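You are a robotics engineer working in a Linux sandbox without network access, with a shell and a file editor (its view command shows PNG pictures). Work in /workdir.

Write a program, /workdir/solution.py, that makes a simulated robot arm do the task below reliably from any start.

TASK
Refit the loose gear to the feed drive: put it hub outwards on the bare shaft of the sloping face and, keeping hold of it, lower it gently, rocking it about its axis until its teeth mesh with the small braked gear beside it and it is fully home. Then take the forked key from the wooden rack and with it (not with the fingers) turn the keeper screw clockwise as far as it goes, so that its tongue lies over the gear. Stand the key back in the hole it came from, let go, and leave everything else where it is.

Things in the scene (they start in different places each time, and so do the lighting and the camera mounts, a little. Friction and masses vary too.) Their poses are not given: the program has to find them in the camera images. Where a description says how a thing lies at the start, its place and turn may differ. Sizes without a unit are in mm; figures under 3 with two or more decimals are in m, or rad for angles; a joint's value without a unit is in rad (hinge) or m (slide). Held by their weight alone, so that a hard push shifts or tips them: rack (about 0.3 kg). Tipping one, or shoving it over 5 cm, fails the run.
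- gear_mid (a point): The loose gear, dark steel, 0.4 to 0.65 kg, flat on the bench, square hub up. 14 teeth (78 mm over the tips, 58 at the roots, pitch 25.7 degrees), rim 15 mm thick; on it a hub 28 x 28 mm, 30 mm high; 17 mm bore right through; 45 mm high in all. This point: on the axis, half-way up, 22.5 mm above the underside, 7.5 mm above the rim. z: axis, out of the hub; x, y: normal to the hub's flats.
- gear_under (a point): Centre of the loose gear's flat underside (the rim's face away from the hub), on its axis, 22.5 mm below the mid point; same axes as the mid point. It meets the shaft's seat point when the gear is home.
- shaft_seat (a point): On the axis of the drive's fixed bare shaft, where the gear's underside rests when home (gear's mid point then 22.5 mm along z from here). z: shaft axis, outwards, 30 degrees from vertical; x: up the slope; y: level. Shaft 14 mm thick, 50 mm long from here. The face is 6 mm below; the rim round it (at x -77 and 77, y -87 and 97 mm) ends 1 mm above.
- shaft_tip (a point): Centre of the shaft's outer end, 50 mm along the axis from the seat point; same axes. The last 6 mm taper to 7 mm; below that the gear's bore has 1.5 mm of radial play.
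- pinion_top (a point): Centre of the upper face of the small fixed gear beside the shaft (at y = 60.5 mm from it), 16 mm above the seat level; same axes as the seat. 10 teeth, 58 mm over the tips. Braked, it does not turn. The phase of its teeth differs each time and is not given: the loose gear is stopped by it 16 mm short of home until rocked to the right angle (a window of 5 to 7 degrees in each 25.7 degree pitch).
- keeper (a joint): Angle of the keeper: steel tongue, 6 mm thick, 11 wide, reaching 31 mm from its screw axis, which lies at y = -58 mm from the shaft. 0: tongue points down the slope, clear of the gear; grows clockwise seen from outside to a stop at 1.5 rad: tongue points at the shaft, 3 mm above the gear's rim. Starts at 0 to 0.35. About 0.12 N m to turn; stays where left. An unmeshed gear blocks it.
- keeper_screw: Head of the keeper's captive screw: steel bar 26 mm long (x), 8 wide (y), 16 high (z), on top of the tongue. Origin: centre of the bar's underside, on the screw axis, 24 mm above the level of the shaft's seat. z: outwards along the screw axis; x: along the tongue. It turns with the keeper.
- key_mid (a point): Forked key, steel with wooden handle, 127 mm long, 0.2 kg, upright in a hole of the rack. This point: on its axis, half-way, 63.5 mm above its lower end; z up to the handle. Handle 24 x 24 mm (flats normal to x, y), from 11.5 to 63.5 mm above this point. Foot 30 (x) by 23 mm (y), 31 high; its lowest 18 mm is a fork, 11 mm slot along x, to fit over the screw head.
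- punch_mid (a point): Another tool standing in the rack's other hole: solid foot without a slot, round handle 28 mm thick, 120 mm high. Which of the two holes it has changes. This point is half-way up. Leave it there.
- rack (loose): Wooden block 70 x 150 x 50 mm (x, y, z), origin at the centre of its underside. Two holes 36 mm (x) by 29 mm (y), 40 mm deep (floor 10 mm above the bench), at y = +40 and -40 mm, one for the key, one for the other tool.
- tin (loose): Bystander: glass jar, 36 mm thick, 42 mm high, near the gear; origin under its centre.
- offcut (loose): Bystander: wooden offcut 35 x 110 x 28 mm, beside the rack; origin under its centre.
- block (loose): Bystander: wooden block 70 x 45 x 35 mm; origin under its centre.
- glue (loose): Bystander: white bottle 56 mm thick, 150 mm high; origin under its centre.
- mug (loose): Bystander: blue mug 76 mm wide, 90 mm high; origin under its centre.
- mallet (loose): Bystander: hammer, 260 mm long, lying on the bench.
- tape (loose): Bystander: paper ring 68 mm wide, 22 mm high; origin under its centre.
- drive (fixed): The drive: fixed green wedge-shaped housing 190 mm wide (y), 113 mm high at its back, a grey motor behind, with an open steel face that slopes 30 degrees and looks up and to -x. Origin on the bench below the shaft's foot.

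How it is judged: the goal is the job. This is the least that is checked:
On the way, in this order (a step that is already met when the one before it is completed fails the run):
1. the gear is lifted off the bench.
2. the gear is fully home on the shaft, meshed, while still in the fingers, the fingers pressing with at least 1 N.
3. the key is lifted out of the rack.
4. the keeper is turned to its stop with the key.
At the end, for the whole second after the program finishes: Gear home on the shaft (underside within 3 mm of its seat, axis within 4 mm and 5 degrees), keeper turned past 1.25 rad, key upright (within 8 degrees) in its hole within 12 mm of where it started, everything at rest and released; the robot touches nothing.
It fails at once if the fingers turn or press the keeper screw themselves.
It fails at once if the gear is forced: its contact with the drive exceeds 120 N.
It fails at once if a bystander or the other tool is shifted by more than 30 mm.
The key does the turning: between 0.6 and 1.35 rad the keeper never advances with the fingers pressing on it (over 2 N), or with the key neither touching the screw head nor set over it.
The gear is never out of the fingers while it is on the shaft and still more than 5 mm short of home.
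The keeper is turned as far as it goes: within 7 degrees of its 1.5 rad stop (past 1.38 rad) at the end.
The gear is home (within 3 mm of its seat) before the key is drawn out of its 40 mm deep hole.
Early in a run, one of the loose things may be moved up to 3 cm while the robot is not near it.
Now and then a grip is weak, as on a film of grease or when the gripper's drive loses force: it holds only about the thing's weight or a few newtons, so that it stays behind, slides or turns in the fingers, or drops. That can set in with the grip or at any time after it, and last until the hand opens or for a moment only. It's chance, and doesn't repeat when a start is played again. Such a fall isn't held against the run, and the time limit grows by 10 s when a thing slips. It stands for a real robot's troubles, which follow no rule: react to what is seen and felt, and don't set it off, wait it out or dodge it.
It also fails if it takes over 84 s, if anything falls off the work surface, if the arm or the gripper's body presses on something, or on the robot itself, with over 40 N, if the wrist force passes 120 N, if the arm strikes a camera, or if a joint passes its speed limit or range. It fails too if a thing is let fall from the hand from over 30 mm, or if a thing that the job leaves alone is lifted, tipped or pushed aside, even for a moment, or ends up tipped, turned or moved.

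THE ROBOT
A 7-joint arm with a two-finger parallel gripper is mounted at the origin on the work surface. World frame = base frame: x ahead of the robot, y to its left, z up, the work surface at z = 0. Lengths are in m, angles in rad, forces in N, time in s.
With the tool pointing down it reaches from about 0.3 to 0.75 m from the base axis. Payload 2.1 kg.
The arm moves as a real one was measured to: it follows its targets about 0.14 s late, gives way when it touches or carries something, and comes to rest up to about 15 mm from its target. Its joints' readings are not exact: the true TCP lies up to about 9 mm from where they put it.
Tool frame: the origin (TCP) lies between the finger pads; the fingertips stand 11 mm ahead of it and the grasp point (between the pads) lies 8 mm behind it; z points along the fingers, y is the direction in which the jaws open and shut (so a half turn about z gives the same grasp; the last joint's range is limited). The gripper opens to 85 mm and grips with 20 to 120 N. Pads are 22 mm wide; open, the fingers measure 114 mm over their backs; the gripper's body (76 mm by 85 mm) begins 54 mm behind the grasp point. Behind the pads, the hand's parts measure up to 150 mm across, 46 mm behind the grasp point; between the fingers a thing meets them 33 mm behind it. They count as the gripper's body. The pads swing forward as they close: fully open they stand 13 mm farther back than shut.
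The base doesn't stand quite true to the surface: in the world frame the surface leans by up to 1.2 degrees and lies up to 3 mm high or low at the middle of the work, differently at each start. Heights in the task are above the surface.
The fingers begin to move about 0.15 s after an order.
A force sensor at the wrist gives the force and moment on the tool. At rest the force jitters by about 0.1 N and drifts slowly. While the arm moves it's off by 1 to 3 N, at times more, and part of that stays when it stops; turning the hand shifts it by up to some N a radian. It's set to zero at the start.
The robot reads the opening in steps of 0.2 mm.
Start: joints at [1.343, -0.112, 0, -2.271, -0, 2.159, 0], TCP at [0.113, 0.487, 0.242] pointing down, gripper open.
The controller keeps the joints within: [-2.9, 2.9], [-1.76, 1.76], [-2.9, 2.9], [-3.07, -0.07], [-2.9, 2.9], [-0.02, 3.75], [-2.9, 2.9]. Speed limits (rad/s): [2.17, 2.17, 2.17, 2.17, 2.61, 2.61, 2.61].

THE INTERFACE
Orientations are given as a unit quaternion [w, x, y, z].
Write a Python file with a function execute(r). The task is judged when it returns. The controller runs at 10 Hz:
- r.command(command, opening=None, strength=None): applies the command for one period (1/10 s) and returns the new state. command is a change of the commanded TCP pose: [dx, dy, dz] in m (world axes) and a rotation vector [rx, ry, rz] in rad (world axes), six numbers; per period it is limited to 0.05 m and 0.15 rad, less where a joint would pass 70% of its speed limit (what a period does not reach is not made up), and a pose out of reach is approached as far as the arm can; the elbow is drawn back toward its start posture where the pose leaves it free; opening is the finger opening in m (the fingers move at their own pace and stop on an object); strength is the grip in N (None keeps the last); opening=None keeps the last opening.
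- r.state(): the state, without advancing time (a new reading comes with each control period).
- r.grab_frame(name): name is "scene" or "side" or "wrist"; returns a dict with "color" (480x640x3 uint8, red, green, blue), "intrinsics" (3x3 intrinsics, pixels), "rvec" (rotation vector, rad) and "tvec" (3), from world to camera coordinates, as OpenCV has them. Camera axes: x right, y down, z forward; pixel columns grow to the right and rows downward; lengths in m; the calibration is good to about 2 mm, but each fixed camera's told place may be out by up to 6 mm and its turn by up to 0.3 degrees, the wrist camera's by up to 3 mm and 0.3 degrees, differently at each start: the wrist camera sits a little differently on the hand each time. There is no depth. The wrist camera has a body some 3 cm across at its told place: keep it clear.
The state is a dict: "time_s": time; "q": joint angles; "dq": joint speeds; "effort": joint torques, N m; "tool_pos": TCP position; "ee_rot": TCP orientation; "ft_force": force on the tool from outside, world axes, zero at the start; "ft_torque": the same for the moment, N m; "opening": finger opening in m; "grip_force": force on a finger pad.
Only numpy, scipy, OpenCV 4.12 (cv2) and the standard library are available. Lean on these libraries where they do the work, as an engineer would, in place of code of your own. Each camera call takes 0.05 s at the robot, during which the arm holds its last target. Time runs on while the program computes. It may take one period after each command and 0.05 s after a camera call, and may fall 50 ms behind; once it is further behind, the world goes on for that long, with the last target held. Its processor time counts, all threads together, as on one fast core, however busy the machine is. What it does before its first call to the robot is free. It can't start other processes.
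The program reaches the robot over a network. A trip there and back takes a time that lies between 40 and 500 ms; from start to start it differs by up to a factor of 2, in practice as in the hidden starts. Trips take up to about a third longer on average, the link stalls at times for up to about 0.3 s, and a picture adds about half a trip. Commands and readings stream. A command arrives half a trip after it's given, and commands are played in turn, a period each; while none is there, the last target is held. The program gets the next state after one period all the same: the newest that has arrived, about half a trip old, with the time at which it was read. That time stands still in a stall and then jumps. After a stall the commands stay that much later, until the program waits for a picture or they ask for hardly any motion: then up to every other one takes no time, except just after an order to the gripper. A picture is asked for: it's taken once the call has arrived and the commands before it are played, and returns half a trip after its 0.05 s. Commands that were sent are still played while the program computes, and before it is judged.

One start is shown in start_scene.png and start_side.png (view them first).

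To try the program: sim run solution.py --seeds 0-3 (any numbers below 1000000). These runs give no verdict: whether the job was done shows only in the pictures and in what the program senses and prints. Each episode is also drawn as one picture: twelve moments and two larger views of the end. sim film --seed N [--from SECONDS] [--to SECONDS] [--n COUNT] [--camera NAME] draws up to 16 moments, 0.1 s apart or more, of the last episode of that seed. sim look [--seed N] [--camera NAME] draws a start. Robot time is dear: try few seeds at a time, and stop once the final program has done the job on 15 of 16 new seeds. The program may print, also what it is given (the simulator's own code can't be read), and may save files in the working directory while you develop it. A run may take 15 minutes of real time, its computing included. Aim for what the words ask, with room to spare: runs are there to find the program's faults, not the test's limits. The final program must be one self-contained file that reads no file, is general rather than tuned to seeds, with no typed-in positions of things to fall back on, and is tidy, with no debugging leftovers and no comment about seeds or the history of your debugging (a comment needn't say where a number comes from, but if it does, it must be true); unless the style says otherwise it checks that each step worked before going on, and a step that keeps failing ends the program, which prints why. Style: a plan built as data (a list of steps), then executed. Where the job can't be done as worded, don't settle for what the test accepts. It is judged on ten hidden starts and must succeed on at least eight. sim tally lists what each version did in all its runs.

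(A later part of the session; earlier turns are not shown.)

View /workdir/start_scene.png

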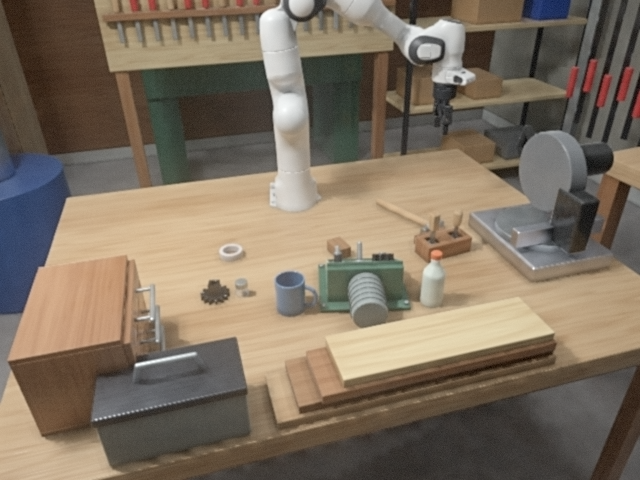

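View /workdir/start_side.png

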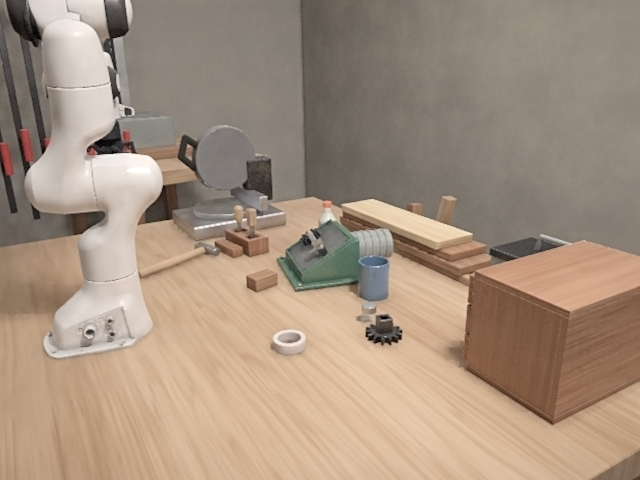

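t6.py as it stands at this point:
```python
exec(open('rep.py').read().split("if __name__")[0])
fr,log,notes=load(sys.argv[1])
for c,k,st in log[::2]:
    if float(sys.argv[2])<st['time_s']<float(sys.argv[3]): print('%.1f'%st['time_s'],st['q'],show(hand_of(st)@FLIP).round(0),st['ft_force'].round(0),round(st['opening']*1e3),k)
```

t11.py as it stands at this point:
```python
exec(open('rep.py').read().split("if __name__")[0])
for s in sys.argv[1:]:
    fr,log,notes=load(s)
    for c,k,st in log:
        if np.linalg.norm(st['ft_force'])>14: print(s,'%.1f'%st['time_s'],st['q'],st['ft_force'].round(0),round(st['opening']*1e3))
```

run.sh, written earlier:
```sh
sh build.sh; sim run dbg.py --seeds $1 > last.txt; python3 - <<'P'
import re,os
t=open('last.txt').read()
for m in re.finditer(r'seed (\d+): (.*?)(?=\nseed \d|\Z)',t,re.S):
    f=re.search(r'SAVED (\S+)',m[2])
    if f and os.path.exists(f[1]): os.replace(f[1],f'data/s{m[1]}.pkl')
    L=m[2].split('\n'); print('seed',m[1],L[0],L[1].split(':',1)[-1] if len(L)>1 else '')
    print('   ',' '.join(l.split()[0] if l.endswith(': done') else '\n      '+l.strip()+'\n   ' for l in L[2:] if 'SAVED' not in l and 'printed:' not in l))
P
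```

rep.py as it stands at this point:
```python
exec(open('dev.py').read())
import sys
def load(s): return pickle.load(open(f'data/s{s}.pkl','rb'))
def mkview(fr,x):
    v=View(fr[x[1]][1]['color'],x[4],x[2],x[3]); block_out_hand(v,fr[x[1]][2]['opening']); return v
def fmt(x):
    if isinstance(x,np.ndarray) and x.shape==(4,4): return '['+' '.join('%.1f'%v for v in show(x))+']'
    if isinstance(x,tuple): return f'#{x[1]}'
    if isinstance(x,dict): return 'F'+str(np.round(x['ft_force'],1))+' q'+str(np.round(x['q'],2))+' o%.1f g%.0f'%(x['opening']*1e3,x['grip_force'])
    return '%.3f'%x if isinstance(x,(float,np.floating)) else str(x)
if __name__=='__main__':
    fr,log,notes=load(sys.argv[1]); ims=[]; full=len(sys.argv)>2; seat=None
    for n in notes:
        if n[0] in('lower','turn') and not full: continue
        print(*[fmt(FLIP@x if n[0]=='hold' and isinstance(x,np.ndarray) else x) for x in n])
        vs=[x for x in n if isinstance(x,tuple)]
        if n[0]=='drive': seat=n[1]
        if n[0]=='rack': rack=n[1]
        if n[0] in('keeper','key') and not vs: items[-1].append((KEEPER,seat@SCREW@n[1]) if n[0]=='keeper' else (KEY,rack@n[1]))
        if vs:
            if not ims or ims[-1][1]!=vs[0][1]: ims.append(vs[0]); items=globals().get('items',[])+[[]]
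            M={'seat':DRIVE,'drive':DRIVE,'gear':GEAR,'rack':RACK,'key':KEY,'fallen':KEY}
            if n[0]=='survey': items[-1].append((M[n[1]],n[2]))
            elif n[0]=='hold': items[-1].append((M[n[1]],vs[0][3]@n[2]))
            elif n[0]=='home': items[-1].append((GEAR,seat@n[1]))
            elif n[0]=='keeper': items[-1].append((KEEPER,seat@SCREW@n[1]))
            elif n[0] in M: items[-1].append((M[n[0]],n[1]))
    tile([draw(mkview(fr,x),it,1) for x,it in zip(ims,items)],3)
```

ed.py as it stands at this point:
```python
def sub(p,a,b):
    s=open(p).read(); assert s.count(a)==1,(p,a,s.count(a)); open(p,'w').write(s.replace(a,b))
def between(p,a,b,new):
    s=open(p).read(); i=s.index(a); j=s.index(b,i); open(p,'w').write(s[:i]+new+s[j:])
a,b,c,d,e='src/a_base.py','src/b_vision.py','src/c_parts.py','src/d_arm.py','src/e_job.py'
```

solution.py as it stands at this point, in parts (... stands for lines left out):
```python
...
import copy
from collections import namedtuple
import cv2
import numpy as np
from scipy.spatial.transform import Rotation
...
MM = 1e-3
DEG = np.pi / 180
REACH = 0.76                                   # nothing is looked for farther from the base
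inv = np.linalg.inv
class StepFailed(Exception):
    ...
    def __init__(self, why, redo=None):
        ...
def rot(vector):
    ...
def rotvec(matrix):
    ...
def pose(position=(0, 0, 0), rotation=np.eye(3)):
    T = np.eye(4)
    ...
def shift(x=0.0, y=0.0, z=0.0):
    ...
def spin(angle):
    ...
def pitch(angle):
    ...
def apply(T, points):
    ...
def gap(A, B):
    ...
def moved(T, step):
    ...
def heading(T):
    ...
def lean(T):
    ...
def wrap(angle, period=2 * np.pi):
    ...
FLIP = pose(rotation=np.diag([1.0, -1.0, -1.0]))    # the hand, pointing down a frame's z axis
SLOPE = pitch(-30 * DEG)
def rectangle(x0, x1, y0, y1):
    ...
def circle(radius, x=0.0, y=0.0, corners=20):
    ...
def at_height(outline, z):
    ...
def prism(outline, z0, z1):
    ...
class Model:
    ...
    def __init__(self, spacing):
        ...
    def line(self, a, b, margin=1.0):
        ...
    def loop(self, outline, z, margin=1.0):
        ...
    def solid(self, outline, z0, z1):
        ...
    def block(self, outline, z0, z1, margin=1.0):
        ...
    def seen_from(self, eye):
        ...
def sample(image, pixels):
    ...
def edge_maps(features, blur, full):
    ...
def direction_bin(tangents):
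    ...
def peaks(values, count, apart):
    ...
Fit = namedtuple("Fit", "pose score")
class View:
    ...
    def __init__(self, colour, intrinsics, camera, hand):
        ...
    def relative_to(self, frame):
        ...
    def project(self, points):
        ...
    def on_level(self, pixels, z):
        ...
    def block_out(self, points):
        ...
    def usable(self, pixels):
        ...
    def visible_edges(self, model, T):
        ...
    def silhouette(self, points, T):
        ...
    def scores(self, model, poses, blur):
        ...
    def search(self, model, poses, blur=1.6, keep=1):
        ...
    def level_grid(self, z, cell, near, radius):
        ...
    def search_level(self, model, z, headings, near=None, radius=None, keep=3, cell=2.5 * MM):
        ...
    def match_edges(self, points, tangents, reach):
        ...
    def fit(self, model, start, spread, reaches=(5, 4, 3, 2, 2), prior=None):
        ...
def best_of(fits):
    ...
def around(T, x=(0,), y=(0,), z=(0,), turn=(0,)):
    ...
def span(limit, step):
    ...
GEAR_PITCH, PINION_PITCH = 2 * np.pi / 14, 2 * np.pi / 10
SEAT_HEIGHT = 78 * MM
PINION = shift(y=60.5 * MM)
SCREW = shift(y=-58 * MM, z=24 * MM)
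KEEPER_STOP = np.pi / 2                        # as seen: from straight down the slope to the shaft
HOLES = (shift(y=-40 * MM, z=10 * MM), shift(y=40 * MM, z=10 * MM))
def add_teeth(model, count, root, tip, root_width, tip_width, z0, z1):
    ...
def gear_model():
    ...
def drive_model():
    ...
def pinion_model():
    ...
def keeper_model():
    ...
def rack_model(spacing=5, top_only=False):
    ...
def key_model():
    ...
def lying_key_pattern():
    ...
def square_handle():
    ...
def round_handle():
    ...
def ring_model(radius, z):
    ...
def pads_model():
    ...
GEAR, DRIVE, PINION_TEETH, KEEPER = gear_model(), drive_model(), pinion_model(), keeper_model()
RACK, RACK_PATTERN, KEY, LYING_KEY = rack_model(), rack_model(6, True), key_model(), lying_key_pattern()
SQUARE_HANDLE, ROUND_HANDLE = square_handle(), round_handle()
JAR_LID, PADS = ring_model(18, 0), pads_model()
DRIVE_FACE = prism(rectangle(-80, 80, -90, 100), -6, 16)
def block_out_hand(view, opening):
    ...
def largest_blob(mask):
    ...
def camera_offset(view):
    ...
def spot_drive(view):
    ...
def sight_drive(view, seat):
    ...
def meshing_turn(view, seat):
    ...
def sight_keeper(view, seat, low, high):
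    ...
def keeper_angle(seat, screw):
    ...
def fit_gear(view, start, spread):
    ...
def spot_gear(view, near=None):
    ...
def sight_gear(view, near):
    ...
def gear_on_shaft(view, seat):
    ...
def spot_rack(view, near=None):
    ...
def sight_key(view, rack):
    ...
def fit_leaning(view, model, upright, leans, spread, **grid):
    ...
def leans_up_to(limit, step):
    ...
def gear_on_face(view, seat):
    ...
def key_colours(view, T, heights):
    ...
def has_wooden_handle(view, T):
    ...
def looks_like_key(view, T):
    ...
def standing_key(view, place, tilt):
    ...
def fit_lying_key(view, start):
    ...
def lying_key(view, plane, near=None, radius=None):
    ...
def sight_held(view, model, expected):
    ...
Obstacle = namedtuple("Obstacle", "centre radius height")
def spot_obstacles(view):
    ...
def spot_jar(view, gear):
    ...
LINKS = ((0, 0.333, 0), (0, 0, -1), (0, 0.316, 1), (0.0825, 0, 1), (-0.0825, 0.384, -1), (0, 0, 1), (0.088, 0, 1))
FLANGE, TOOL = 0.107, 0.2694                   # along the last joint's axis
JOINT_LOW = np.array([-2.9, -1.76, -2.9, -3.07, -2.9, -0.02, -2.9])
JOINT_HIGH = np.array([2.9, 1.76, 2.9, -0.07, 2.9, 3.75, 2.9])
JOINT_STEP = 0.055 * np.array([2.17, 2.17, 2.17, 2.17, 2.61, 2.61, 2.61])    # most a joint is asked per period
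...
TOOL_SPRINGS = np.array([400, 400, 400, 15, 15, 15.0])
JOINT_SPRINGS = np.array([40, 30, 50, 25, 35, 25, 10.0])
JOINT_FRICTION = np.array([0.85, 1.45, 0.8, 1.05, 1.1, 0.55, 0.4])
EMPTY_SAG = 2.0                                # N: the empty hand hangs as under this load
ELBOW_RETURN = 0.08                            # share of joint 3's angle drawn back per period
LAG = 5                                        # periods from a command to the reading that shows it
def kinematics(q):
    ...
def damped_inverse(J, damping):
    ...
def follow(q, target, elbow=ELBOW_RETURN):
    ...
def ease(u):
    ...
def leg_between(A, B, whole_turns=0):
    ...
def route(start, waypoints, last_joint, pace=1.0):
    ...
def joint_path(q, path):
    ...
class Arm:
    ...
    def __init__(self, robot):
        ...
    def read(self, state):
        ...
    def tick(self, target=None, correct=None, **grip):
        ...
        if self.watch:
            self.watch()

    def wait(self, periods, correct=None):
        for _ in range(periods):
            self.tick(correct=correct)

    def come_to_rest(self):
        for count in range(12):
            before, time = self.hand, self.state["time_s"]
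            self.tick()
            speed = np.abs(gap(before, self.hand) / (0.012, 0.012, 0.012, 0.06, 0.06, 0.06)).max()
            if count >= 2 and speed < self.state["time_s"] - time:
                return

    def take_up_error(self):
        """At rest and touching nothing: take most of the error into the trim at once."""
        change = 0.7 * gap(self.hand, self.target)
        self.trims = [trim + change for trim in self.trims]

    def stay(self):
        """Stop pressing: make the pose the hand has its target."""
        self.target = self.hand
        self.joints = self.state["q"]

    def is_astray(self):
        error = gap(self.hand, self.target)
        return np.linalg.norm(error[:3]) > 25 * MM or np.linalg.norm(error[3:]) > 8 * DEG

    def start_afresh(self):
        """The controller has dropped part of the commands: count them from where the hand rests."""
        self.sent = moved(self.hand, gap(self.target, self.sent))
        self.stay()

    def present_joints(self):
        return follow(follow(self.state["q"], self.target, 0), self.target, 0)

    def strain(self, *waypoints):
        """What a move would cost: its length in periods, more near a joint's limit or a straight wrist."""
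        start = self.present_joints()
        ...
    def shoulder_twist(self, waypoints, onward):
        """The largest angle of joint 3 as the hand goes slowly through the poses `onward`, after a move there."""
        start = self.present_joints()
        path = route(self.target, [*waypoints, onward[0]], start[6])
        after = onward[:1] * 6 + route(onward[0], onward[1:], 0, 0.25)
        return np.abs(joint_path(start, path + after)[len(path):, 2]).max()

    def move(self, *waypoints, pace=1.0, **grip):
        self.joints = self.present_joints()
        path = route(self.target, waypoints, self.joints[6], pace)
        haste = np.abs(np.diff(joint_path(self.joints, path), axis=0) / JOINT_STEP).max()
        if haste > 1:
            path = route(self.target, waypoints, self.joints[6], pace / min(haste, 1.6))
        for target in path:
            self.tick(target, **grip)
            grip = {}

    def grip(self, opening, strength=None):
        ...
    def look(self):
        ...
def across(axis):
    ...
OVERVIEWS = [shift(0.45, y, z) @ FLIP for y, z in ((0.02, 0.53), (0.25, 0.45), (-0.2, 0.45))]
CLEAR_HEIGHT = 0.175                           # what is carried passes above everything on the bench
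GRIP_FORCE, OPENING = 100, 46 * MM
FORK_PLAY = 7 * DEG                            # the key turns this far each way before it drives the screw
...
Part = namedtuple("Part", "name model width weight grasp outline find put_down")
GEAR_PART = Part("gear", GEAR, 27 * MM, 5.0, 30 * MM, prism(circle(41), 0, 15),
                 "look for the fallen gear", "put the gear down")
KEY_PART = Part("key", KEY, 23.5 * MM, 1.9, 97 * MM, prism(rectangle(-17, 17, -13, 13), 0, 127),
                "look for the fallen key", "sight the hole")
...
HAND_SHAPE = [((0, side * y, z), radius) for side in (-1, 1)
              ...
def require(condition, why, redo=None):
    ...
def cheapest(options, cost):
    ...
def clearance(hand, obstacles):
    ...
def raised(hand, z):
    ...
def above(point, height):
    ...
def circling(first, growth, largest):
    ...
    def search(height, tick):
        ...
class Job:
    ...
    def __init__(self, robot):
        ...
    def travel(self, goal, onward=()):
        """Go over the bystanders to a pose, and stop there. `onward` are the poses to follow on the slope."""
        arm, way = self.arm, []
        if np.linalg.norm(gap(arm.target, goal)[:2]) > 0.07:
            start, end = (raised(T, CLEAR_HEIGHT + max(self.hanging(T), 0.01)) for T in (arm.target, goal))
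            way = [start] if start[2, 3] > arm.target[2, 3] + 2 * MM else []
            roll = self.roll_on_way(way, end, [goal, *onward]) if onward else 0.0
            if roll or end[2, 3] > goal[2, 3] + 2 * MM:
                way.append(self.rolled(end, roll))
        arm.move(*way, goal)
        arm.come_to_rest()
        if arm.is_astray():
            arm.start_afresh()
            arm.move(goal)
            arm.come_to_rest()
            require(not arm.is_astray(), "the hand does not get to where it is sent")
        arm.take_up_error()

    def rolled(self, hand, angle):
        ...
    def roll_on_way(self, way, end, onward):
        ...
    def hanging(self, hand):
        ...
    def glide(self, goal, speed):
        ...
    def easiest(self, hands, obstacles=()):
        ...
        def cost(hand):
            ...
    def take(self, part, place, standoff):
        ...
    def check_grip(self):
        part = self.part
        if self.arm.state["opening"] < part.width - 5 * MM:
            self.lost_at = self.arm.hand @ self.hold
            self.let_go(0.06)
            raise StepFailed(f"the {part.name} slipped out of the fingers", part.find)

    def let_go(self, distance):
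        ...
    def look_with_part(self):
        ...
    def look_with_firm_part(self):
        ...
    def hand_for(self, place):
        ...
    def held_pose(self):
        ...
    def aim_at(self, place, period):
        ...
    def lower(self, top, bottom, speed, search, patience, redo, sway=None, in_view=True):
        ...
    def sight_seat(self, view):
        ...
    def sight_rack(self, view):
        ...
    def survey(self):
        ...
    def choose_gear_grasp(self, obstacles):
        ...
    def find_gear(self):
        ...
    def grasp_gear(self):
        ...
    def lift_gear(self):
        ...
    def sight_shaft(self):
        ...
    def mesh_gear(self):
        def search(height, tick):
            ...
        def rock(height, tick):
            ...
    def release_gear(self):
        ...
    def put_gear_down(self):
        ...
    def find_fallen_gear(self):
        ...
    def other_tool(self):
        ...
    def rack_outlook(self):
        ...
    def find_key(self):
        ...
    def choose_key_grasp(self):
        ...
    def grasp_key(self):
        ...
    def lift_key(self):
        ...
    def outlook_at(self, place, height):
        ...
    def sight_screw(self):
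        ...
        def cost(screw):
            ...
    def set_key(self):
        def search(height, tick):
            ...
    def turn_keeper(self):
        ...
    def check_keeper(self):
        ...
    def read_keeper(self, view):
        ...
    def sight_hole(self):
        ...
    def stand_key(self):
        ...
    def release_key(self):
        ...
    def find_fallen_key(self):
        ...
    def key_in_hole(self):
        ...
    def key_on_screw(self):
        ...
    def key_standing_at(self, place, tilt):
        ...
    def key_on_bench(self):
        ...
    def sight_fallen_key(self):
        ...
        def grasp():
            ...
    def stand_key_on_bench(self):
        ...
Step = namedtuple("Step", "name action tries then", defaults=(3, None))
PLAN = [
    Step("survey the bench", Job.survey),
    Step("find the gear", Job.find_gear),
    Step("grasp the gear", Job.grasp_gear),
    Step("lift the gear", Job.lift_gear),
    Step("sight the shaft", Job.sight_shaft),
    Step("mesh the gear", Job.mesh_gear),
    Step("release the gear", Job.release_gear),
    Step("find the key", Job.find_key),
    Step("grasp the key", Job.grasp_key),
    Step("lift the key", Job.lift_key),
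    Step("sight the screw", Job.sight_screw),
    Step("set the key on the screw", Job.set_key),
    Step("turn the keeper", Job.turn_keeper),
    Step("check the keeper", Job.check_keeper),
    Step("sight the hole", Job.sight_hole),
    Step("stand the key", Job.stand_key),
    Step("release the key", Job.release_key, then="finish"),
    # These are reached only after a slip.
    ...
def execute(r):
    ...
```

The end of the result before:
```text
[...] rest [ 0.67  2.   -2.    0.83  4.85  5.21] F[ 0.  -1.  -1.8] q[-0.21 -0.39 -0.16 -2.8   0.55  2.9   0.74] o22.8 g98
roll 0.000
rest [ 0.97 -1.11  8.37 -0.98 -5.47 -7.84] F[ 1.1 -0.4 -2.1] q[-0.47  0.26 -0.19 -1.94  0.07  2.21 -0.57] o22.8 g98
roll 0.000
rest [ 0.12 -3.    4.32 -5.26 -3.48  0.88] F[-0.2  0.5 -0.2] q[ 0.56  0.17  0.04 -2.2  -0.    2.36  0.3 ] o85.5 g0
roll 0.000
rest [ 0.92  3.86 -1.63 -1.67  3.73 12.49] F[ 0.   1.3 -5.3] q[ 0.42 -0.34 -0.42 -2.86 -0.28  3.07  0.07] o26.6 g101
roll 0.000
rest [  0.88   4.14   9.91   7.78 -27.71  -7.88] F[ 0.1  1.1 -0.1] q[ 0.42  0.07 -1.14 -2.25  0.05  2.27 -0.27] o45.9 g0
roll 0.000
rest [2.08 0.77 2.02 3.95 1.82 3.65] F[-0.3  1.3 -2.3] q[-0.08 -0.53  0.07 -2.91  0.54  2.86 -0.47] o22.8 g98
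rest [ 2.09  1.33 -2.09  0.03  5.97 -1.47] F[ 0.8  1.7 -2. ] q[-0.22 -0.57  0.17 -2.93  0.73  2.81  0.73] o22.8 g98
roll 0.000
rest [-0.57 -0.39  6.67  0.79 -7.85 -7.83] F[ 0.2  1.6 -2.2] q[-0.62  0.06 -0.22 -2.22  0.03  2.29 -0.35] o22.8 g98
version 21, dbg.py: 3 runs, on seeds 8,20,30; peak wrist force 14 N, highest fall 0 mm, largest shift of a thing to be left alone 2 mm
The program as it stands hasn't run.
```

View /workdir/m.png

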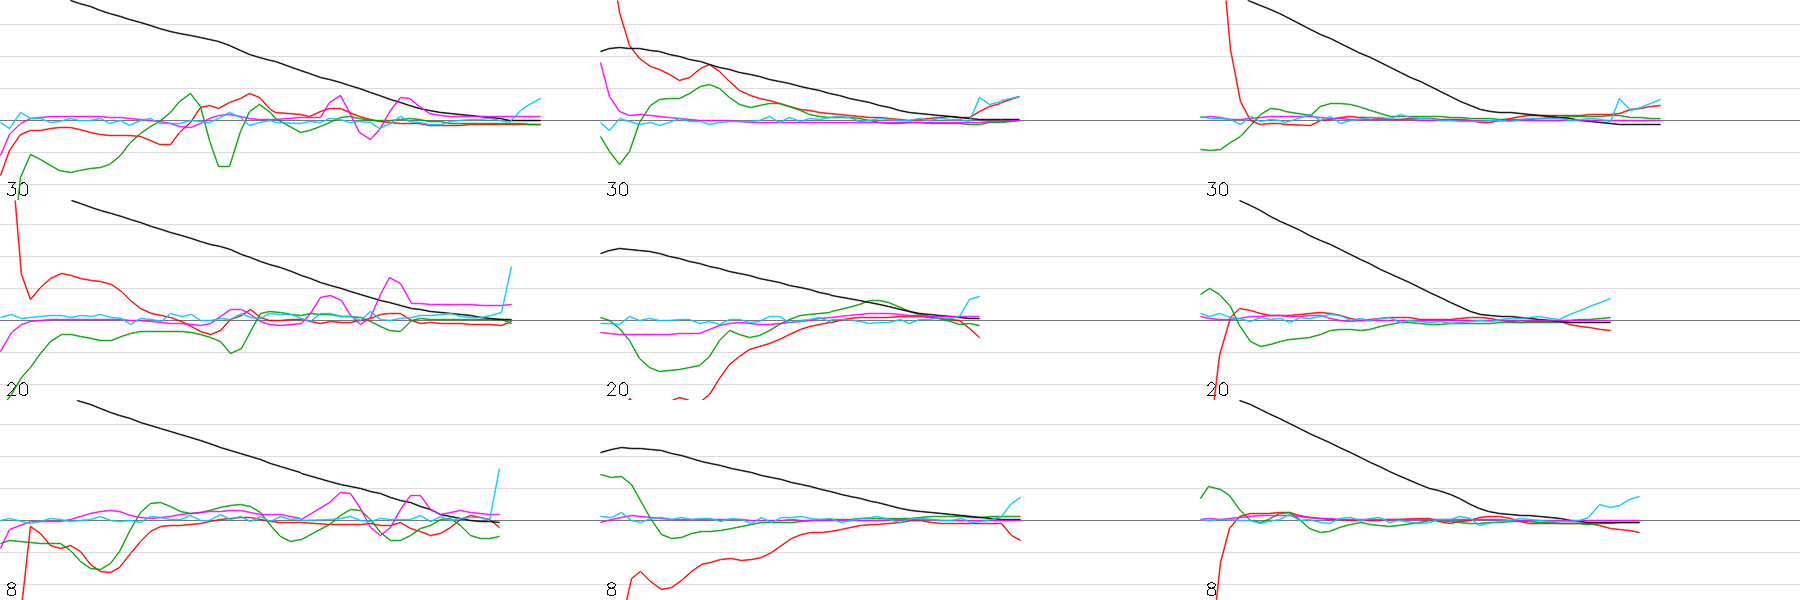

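```bash
cd /workdir && cat > t12.py <<'P'
exec(open('rep.py').read().split("if __name__")[0]); exec(open('src/d_arm.py').read())
fr,log,notes=load(sys.argv[1]); S=hand_of(fr[0][2]); H=[]
for i,(c,k,st) in enumerate(log):
    S=moved(S,c); H.append(S)
    if float(sys.argv[2])<st['time_s']<float(sys.argv[3]): print('%.1f'%st['time_s'],st['q'],(np.abs(st['dq'])/[2.17,2.17,2.17,2.17,2.61,2.61,2.61]).max().round(2),show(hand_of(st)@FLIP).round(0),show(H[-4]@FLIP).round(0))
P
python3 t12.py 20 23 29
```

```text
23.6 [ 1.9  -0.21 -2.01 -2.72  0.49  3.39 -0.79] 0.0 [511. -91. 111.  -3. -31.   6.] [525. -91. 115.  -3. -33.   6.]
23.6 [ 1.9  -0.21 -2.01 -2.72  0.49  3.39 -0.79] 0.02 [511. -91. 111.  -3. -31.   6.] [525. -91. 115.  -3. -33.   6.]
23.6 [ 1.9  -0.21 -2.01 -2.72  0.49  3.39 -0.79] 0.02 [511. -91. 111.  -3. -31.   6.] [523. -92. 119.  -2. -33.   6.]
23.8 [ 1.9  -0.21 -2.   -2.72  0.49  3.39 -0.8 ] 0.02 [512. -88. 112.  -2. -31.   7.] [517. -89. 114.  -2. -32.   7.]
23.9 [ 1.9  -0.21 -2.   -2.72  0.49  3.39 -0.8 ] 0.01 [513. -87. 112.  -2. -32.   7.] [517. -89. 114.  -2. -32.   7.]
24.0 [ 1.9  -0.21 -2.   -2.72  0.49  3.39 -0.8 ] 0.0 [513. -87. 112.  -2. -32.   7.] [517. -89. 114.  -2. -32.   7.]
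24.1 [ 1.9  -0.21 -2.   -2.72  0.49  3.39 -0.8 ] 0.01 [513. -87. 112.  -3. -32.   7.] [517. -89. 114.  -2. -32.   7.]
24.2 [ 1.89 -0.21 -1.99 -2.72  0.49  3.39 -0.81] 0.07 [513. -87. 113.  -3. -32.   7.] [517. -89. 114.  -2. -32.   7.]
24.3 [ 1.87 -0.21 -1.97 -2.72  0.49  3.39 -0.81] 0.24 [514. -86. 115.  -2. -32.   7.] [513. -89. 116.  -3. -32.   7.]
24.4 [ 1.77 -0.21 -1.87 -2.72  0.5   3.38 -0.81] 0.55 [513. -83. 121.  -2. -32.   7.] [500. -92. 120.  -4. -30.   8.]
24.5 [ 1.65 -0.19 -1.74 -2.73  0.51  3.36 -0.81] 0.67 [511. -82. 128.  -2. -32.   7.] [496. -92. 125.  -4. -30.   8.]
24.6 [ 1.5  -0.18 -1.59 -2.75  0.53  3.34 -0.82] 0.71 [507. -83. 134.  -2. -32.   7.] [493. -92. 131.  -4. -30.   8.]
24.7 [ 1.35 -0.16 -1.44 -2.75  0.56  3.32 -0.84] 0.71 [503. -85. 139.  -2. -32.   7.] [488. -91. 138.  -4. -30.   8.]
24.9 [ 1.19 -0.16 -1.27 -2.76  0.61  3.3  -0.87] 0.71 [498. -85. 143.  -2. -32.   7.] [484. -90. 146.  -3. -30.   8.]
24.9 [ 1.06 -0.16 -1.13 -2.77  0.64  3.29 -0.9 ] 0.7 [494. -84. 146.  -2. -32.   7.] [476. -83. 164.  -1. -32.   8.]
25.0 [ 0.91 -0.16 -0.98 -2.78  0.67  3.27 -0.91] 0.7 [491. -83. 150.  -2. -32.   7.] [472. -83. 171.  -2. -32.   7.]
25.1 [ 0.76 -0.16 -0.82 -2.78  0.67  3.26 -0.91] 0.59 [489. -83. 155.  -2. -32.   7.] [469. -83. 176.  -2. -32.   7.]
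25.2 [ 0.66 -0.16 -0.73 -2.79  0.67  3.25 -0.91] 0.31 [487. -85. 156.  -3. -32.   7.] [468. -83. 178.  -2. -32.   7.]
25.3 [ 0.63 -0.16 -0.71 -2.79  0.67  3.25 -0.91] 0.02 [485. -88. 156.  -3. -32.   7.] [468. -84. 178.  -2. -32.   7.]
25.4 [ 0.63 -0.16 -0.71 -2.79  0.67  3.25 -0.91] 0.0 [484. -89. 155.  -3. -31.   7.] [468. -85. 178.  -2. -32.   7.]
26.0 [ 0.64 -0.16 -0.73 -2.79  0.66  3.25 -0.91] 0.0 [484. -90. 154.  -3. -31.   7.] [469. -85. 178.  -2. -32.   8.]
26.1 [ 0.63 -0.16 -0.71 -2.79  0.66  3.24 -0.91] 0.23 [484. -89. 155.  -3. -31.   8.] [470. -85. 178.  -2. -32.   8.]
26.2 [ 0.55 -0.16 -0.62 -2.79  0.65  3.23 -0.89] 0.53 [486. -86. 158.  -3. -31.   8.] [470. -86. 178.  -2. -32.   8.]
26.3 [ 0.4  -0.16 -0.48 -2.79  0.6   3.21 -0.85] 0.68 [487. -85. 162.  -3. -31.   8.] [469. -84. 183.  -2. -31.   7.]
26.4 [ 0.26 -0.15 -0.37 -2.78  0.53  3.16 -0.79] 0.65 [488. -90. 164.  -3. -30.   8.] [467. -84. 189.  -2. -31.   7.]
26.5 [ 0.14 -0.15 -0.3  -2.75  0.44  3.09 -0.73] 0.55 [ 489. -103.  164.   -3.  -28.    7.] [475. -92. 196.  -2. -30.   7.]
26.6 [ 0.03 -0.13 -0.26 -2.69  0.33  2.98 -0.66] 0.42 [ 490. -127.  164.   -2.  -24.    6.] [ 481. -110.  189.   -2.  -27.    6.]
26.7 [-0.05 -0.1  -0.26 -2.62  0.25  2.87 -0.61] 0.46 [ 491. -154.  166.   -2.  -21.    4.] [ 484. -132.  190.   -2.  -24.    4.]
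26.8 [-0.1  -0.07 -0.26 -2.55  0.2   2.77 -0.59] 0.46 [ 492. -177.  169.   -1.  -18.    3.] [ 486. -159.  193.   -2.  -21.    3.]
26.9 [-0.14 -0.03 -0.27 -2.45  0.16  2.65 -0.56] 0.47 [ 494. -205.  173.   -1.  -14.    1.] [ 488. -189.  196.   -1.  -16.    1.]
27.0 [-0.17  0.02 -0.28 -2.36  0.13  2.55 -0.55] 0.49 [ 495. -228.  177.   -1.  -11.   -0.] [ 490. -220.  199.   -1.  -12.   -1.]
27.1 [-0.2   0.09 -0.29 -2.24  0.1   2.43 -0.53] 0.49 [ 499. -258.  180.   -1.   -7.   -2.] [ 492. -248.  201.   -1.   -8.   -2.]
27.2 [-0.23  0.16 -0.29 -2.13  0.09  2.34 -0.52] 0.41 [ 503. -282.  181.   -1.   -3.   -3.] [ 495. -273.  204.   -1.   -4.   -4.]
27.3 [-0.25  0.21 -0.29 -2.05  0.08  2.28 -0.51] 0.3 [ 507. -298.  179.   -1.   -1.   -4.] [ 497. -294.  206.   -1.   -1.   -5.]
27.4 [-0.26  0.25 -0.29 -2.    0.07  2.25 -0.5 ] 0.17 [ 510. -309.  177.   -1.    0.   -5.] [ 498. -308.  208.   -1.    1.   -6.]
27.5 [-0.27  0.27 -0.29 -1.98  0.07  2.23 -0.5 ] 0.07 [ 513. -313.  174.   -1.    1.   -5.] [ 499. -314.  208.   -1.    1.   -6.]
27.6 [-0.27  0.28 -0.28 -1.97  0.06  2.23 -0.49] 0.04 [ 515. -312.  173.   -1.    1.   -5.] [ 499. -313.  208.   -1.    1.   -6.]
27.7 [-0.28  0.28 -0.27 -1.97  0.06  2.23 -0.49] 0.04 [ 516. -311.  173.   -1.    1.   -5.] [ 500. -312.  208.   -1.    1.   -6.]
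27.8 [-0.29  0.28 -0.26 -1.97  0.06  2.23 -0.48] 0.04 [ 516. -310.  173.   -1.    1.   -5.] [ 500. -311.  208.   -1.    1.   -6.]
27.9 [-0.29  0.28 -0.25 -1.97  0.05  2.23 -0.48] 0.04 [ 516. -310.  173.   -1.    1.   -5.] [ 500. -311.  208.   -1.    1.   -6.]
28.0 [-0.3   0.28 -0.25 -1.97  0.05  2.23 -0.48] 0.04 [ 516. -311.  173.   -1.    1.   -5.] [ 500. -311.  208.   -1.    1.   -6.]
28.1 [-0.31  0.27 -0.24 -1.97  0.05  2.22 -0.48] 0.06 [ 515. -311.  175.   -1.    1.   -5.] [ 500. -311.  208.   -1.    1.   -6.]
28.2 [-0.32  0.26 -0.23 -1.97  0.05  2.21 -0.48] 0.11 [ 512. -310.  181.   -1.    1.   -6.] [ 490. -305.  218.   -1.    1.   -6.]
28.3 [-0.33  0.22 -0.23 -1.99  0.05  2.2  -0.47] 0.14 [ 506. -310.  193.   -0.    1.   -6.] [ 483. -302.  226.   -0.    0.   -7.]
28.4 [-0.34  0.2  -0.22 -2.    0.05  2.19 -0.47] 0.12 [ 502. -310.  203.   -0.    0.   -6.] [ 477. -302.  237.    0.   -0.   -7.]
28.5 [-0.35  0.17 -0.22 -2.01  0.05  2.18 -0.47] 0.07 [ 498. -309.  211.    0.   -0.   -7.] [ 474. -301.  244.    0.   -0.   -8.]
28.6 [-0.36  0.16 -0.21 -2.01  0.05  2.18 -0.47] 0.03 [ 496. -308.  213.    0.   -0.   -7.] [ 473. -301.  246.    0.   -0.   -8.]
28.7 [-0.36  0.16 -0.2  -2.02  0.05  2.18 -0.47] 0.03 [ 495. -306.  212.    0.   -0.   -7.] [ 473. -301.  246.    0.   -0.   -8.]
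28.8 [-0.37  0.16 -0.19 -2.02  0.04  2.18 -0.47] 0.03 [ 495. -305.  211.    0.   -0.   -7.] [ 473. -301.  246.    0.   -0.   -8.]
28.9 [-0.37  0.16 -0.19 -2.02  0.04  2.18 -0.47] 0.03 [ 495. -305.  210.    0.   -0.   -7.] [ 473. -301.  246.    0.   -0.   -8.]
```

```bash
cd /workdir && python3 t6.py 30 14.5 21.5 | awk 'NR%3==0' | cut -c1-60; python3 t6.py 20 14 23 | awk 'NR%3==0' | cut -c1-60
```

```text
15.3 [ 0.11 -0.11 -0.08 -2.68  0.2   3.12 -0.29] [539.   1. 
15.9 [ 0.21 -0.14 -0.17 -2.76  0.21  3.17 -0.38] [515.   1. 
16.5 [ 0.33 -0.09 -0.28 -2.73  0.28  3.2  -0.44] [522.   1. 
17.1 [ 0.65 -0.05 -0.56 -2.71  0.5   3.21 -0.61] [525.   1. 
17.7 [ 0.9   0.03 -0.72 -2.61  1.06  3.2  -1.07] [532.   4. 
18.1 [ 0.73  0.07 -0.54 -2.56  1.22  3.17 -1.22] [535.   3. 
18.9 [ 0.54  0.13 -0.34 -2.49  1.4   3.17 -1.39] [543.   4. 
19.5 [ 0.44  0.18 -0.24 -2.44  1.52  3.18 -1.53] [549.   3. 
20.1 [ 0.39  0.2  -0.2  -2.42  1.56  3.18 -1.56] [553.   4. 
20.7 [ 0.38  0.21 -0.18 -2.4   1.6   3.18 -1.59] [554.   4. 
14.4 [ 0.68 -0.35 -0.77 -2.62  0.63  2.47 -0.74] [463.  61. 
15.0 [ 0.7  -0.14 -1.15 -2.42  0.96  2.12 -1.28] [492. -50. 
15.6 [ 0.49 -0.17 -0.85 -2.5   0.86  2.47 -1.18] [506. -92. 
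16.2 [ 0.25 -0.25 -0.42 -2.69  0.58  2.94 -0.77] [506. -86. 
16.8 [ 0.03 -0.21 -0.17 -2.73  0.37  3.05 -0.51] [506. -89. 
17.8 [ 0.15 -0.25 -0.31 -2.83  0.38  3.14 -0.63] [478. -94. 
18.4 [ 0.28 -0.24 -0.44 -2.84  0.39  3.18 -0.67] [475. -91. 
18.9 [ 0.44 -0.2  -0.59 -2.83  0.4   3.21 -0.68] [480. -91. 
19.6 [ 0.67 -0.17 -0.82 -2.81  0.4   3.25 -0.68] [485. -91. 
20.1 [ 1.   -0.16 -1.16 -2.8   0.34  3.28 -0.65] [492. -91. 
20.8 [ 1.34 -0.16 -1.51 -2.78  0.28  3.32 -0.61] [498. -90. 
21.4 [ 1.64 -0.16 -1.81 -2.76  0.28  3.35 -0.6 ] [504. -91. 
21.9 [ 1.84 -0.18 -1.98 -2.74  0.36  3.36 -0.68] [509. -90. 
22.6 [ 1.9  -0.2  -2.02 -2.72  0.44  3.37 -0.75] [511. -90.
```

```bash
cd /workdir && python3 - <<'P'
exec(open('ed.py').read())
between(d,"    def come_to_rest","    def take_up_error",'''    def come_to_rest(self):
        """Wait for the hand to stop, and tell whether it has got to its target.

        If not, the controller has dropped part of the commands, and they are counted afresh from here.
        """
        for count in range(12):
            before, time = self.hand, self.state["time_s"]
            self.tick()
            speed = np.abs(gap(before, self.hand) / (0.012, 0.012, 0.012, 0.06, 0.06, 0.06)).max()
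            if count >= 2 and speed < self.state["time_s"] - time:
                break
        error = gap(self.hand, self.target)
        if np.linalg.norm(error[:3]) < 18 * MM and np.linalg.norm(error[3:]) < 6 * DEG:
            return True
        self.sent = moved(self.hand, gap(self.target, self.sent))
        self.stay()
        return False

''')
between(d,"    def is_astray","    def present_joints","")
sub(d,"pace / min(haste, 1.6))","1 / min(haste, max(1.6, 18 / len(path))))")
sub(d,"def move(self, *waypoints, pace=1.0, **grip):\n","def move(self, *waypoints, **grip):\n")
sub(d,"path = route(self.target, waypoints, self.joints[6], pace)","path = route(self.target, waypoints, self.joints[6])")
between(e,"        arm.come_to_rest()\n        note(\"rest\"","        arm.take_up_error()",'''        if not arm.come_to_rest():
            note("astray", arm.state["time_s"])
            arm.move(goal)
            require(arm.come_to_rest(), "the hand does not get to where it is sent")
        note("rest", gap(arm.hand, arm.target) * 1e3, arm.state)
''')
P
DROPS='[["mesh the gear",30]]' sh run.sh 20; python3 rep.py 20 | grep -v '^r[eo]'; python3 t11.py 20; sim tally | tail -2
```

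```text
seed 20 ran (65.78 s, 3.69 s of it while the program computed)  {'wrist_N': 62.82, 'joint_speed': 0.71}
    3.0 6.1 9.9 11.6 17.3 
      0.0 s HARNESS drop in mesh the gear
    
      23.4 s  mesh the gear: the gear slipped out of the fingers
    
      29.1 s  look for the fallen gear: done
    30.1 33.1 35.5 39.1 40.9 43.6 48.5 52.7 53.6 57.2 62.4 64.3 
      the gear is home, the keeper is at its stop and the key stands in its hole
   
survey seat [528.4 -87.6 84.6 -0.1 -30.7 0.5] 0.578 #1
survey rack [478.2 -325.8 5.9 -0.5 0.7 173.4] 0.475 #1
survey gear [387.7 361.2 -3.9 -0.1 -0.5 0.6] 0.627 #1
gear [384.4 360.8 -1.9 -0.7 -0.2 0.4] 0.360 #2
hold gear [0.6 0.4 -28.8 0.1 -0.4 0.2] [1.4 -0.0 -28.7 0.0 -0.0 -0.0] 0.507 #3
hold gear [0.6 0.3 -29.0 0.1 -0.4 0.3] [0.6 0.4 -28.8 0.1 -0.4 0.2] 0.443 #4
drive [527.0 -90.3 85.6 -0.2 -31.5 0.8] 0.586 #4
drive [527.4 -90.1 85.6 -0.4 -31.5 0.5] 0.658 #5
gear [525.3 -90.7 85.1 -3.2 -32.2 7.0] 0.378 #5
hold gear [-0.2 0.4 -32.2 0.2 0.3 0.0] [0.5 -0.0 -32.1 0.0 -0.0 0.0] 0.358 #6
drive [526.4 -90.0 85.8 -0.5 -31.3 0.6] 0.574 #7
home [-1.7 -1.1 -0.7 -0.6 0.6 6.0] 0.446 #7
rack [476.2 -329.7 9.3 -1.3 0.3 173.4] 0.563 #8
key [1.7 38.7 10.0 -0.1 0.2 0.1] 0.446 0.435
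hold key [0.0 -1.0 -99.7 0.2 -1.0 -179.4] [-0.2 0.0 -99.5 0.0 -0.0 -180.0] 0.420 #9
hold key [1.2 -0.8 -101.0 0.0 -0.9 -179.2] [0.0 -1.0 -99.7 0.2 -1.0 -179.4] 0.452 #10
drive [528.0 -90.1 85.7 -0.5 -31.3 0.6] 0.597 #10
keeper [-0.3 -0.7 -0.0 0.0 0.0 167.0] 0.573 0.226
hold key [0.9 -0.8 -101.7 -0.7 -0.9 -179.5] [1.2 -0.8 -101.0 0.0 -0.9 -179.2] 0.440 #11
hold key [1.3 -0.9 -101.4 -0.5 -1.2 -179.4] [0.9 -0.8 -101.7 -0.7 -0.9 -179.5] 0.513 #12
drive [527.6 -90.9 86.2 -0.9 -31.2 0.5] 0.584 #12
keeper [-1.0 -0.5 -0.0 -0.0 -0.0 88.6] 0.467 1.596 #12
hold key [0.6 -0.7 -101.9 -0.9 -1.1 -179.0] [1.3 -0.9 -101.4 -0.5 -1.2 -179.4] 0.416 #13
rack [476.0 -330.1 8.2 -1.3 0.5 173.4] 0.581 #13
rack [476.3 -330.4 8.7 -1.9 0.6 173.6] 0.521 #14
end [1.2 -0.9 0.1 0.2 -0.0 -0.6] 0.494 0.482
20 21.1 [ 1.41 -0.16 -1.57 -2.76  0.29  3.33 -0.63] [-27.   4.  34.] 22
20 21.2 [ 1.45 -0.16 -1.61 -2.77  0.29  3.36 -0.63] [-43.   6.  51.] 22
20 29.7 [ 1.85 -0.21 -1.97 -2.72  0.48  3.39 -0.8 ] [-16.   2.  14.] 26
20 29.8 [ 1.86 -0.21 -1.98 -2.72  0.49  3.4  -0.81] [-19.   2.  17.] 26
20 30.5 [ 1.88 -0.21 -1.99 -2.72  0.5   3.4  -0.82] [-16.   1.  15.] 26
version 22, dbg.py: 1 runs, on seeds 20; peak wrist force 63 N, highest fall 11 mm, largest shift of a thing to be left alone 2 mm
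The program as it stands hasn't run.
```

```bash
cd /workdir && python3 - <<'P'
exec(open('ed.py').read())
sub(e,"part.width - 5 * MM","part.width - 3.5 * MM")
P
DROPS='[["mesh the gear",1],["turn the keeper",24]]' sh run.sh 31; python3 rep.py 31 | grep -v '^r[eo]'; python3 t11.py 31; sim tally | tail -2
```

View /workdir/m.png

```text
seed 31 ran (29.72 s, 2.96 s of it while the program computed)  {'wrist_N': 7.28, 'joint_speed': 0.55}
    3.0 6.3 11.6 13.3 17.0 
      0.0 s HARNESS drop in mesh the gear
    
      19.2 s  mesh the gear: the gear slipped out of the fingers
    
      20.4 s  look for the fallen gear: done
    
      23.6 s  survey the bench: cannot see the gear
    
      25.7 s  survey the bench: cannot see the gear
    
      28.2 s  survey the bench: cannot see the gear
    
      giving up: the step 'survey the bench' keeps failing
   
survey seat [625.2 -32.9 85.0 0.2 -30.7 -2.1] 0.570 #1
survey rack [606.1 296.8 9.3 0.1 -1.1 22.1] 0.509 #1
survey gear [571.4 -313.2 -4.7 0.1 -0.4 -10.2] 0.524 #1
gear [569.3 -316.0 4.3 -1.0 -1.3 -10.0] 0.396 #2
hold gear [2.3 -0.1 -31.4 0.4 0.0 92.8] [0.9 -0.0 -32.6 -0.0 0.0 90.0] 0.452 #3
hold gear [2.0 0.1 -31.1 0.6 0.0 93.0] [2.3 -0.1 -31.4 0.4 0.0 92.8] 0.430 #4
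drive [622.9 -36.8 89.5 0.5 -31.7 -1.9] 0.617 #4
drive [624.3 -35.9 88.3 0.6 -31.8 -1.9] 0.621 #5
gear [628.7 -35.3 81.9 -1.3 -31.6 2.3] 0.037 #5
gear [611.3 -66.2 77.0 -7.2 -29.6 0.6] 0.066 #5
survey gear [715.2 136.2 -0.4 0.7 0.0 12.4] 0.222 #6
survey gear [381.3 621.1 0.1 -0.0 0.3 3.2] 0.166 #7
survey gear [709.0 142.5 -0.9 -0.0 -0.0 6.5] 0.163 #8
version 23, dbg.py: 1 runs, on seeds 31; peak wrist force 7 N, highest fall 19 mm, largest shift of a thing to be left alone 0 mm
The program as it stands hasn't run.
```

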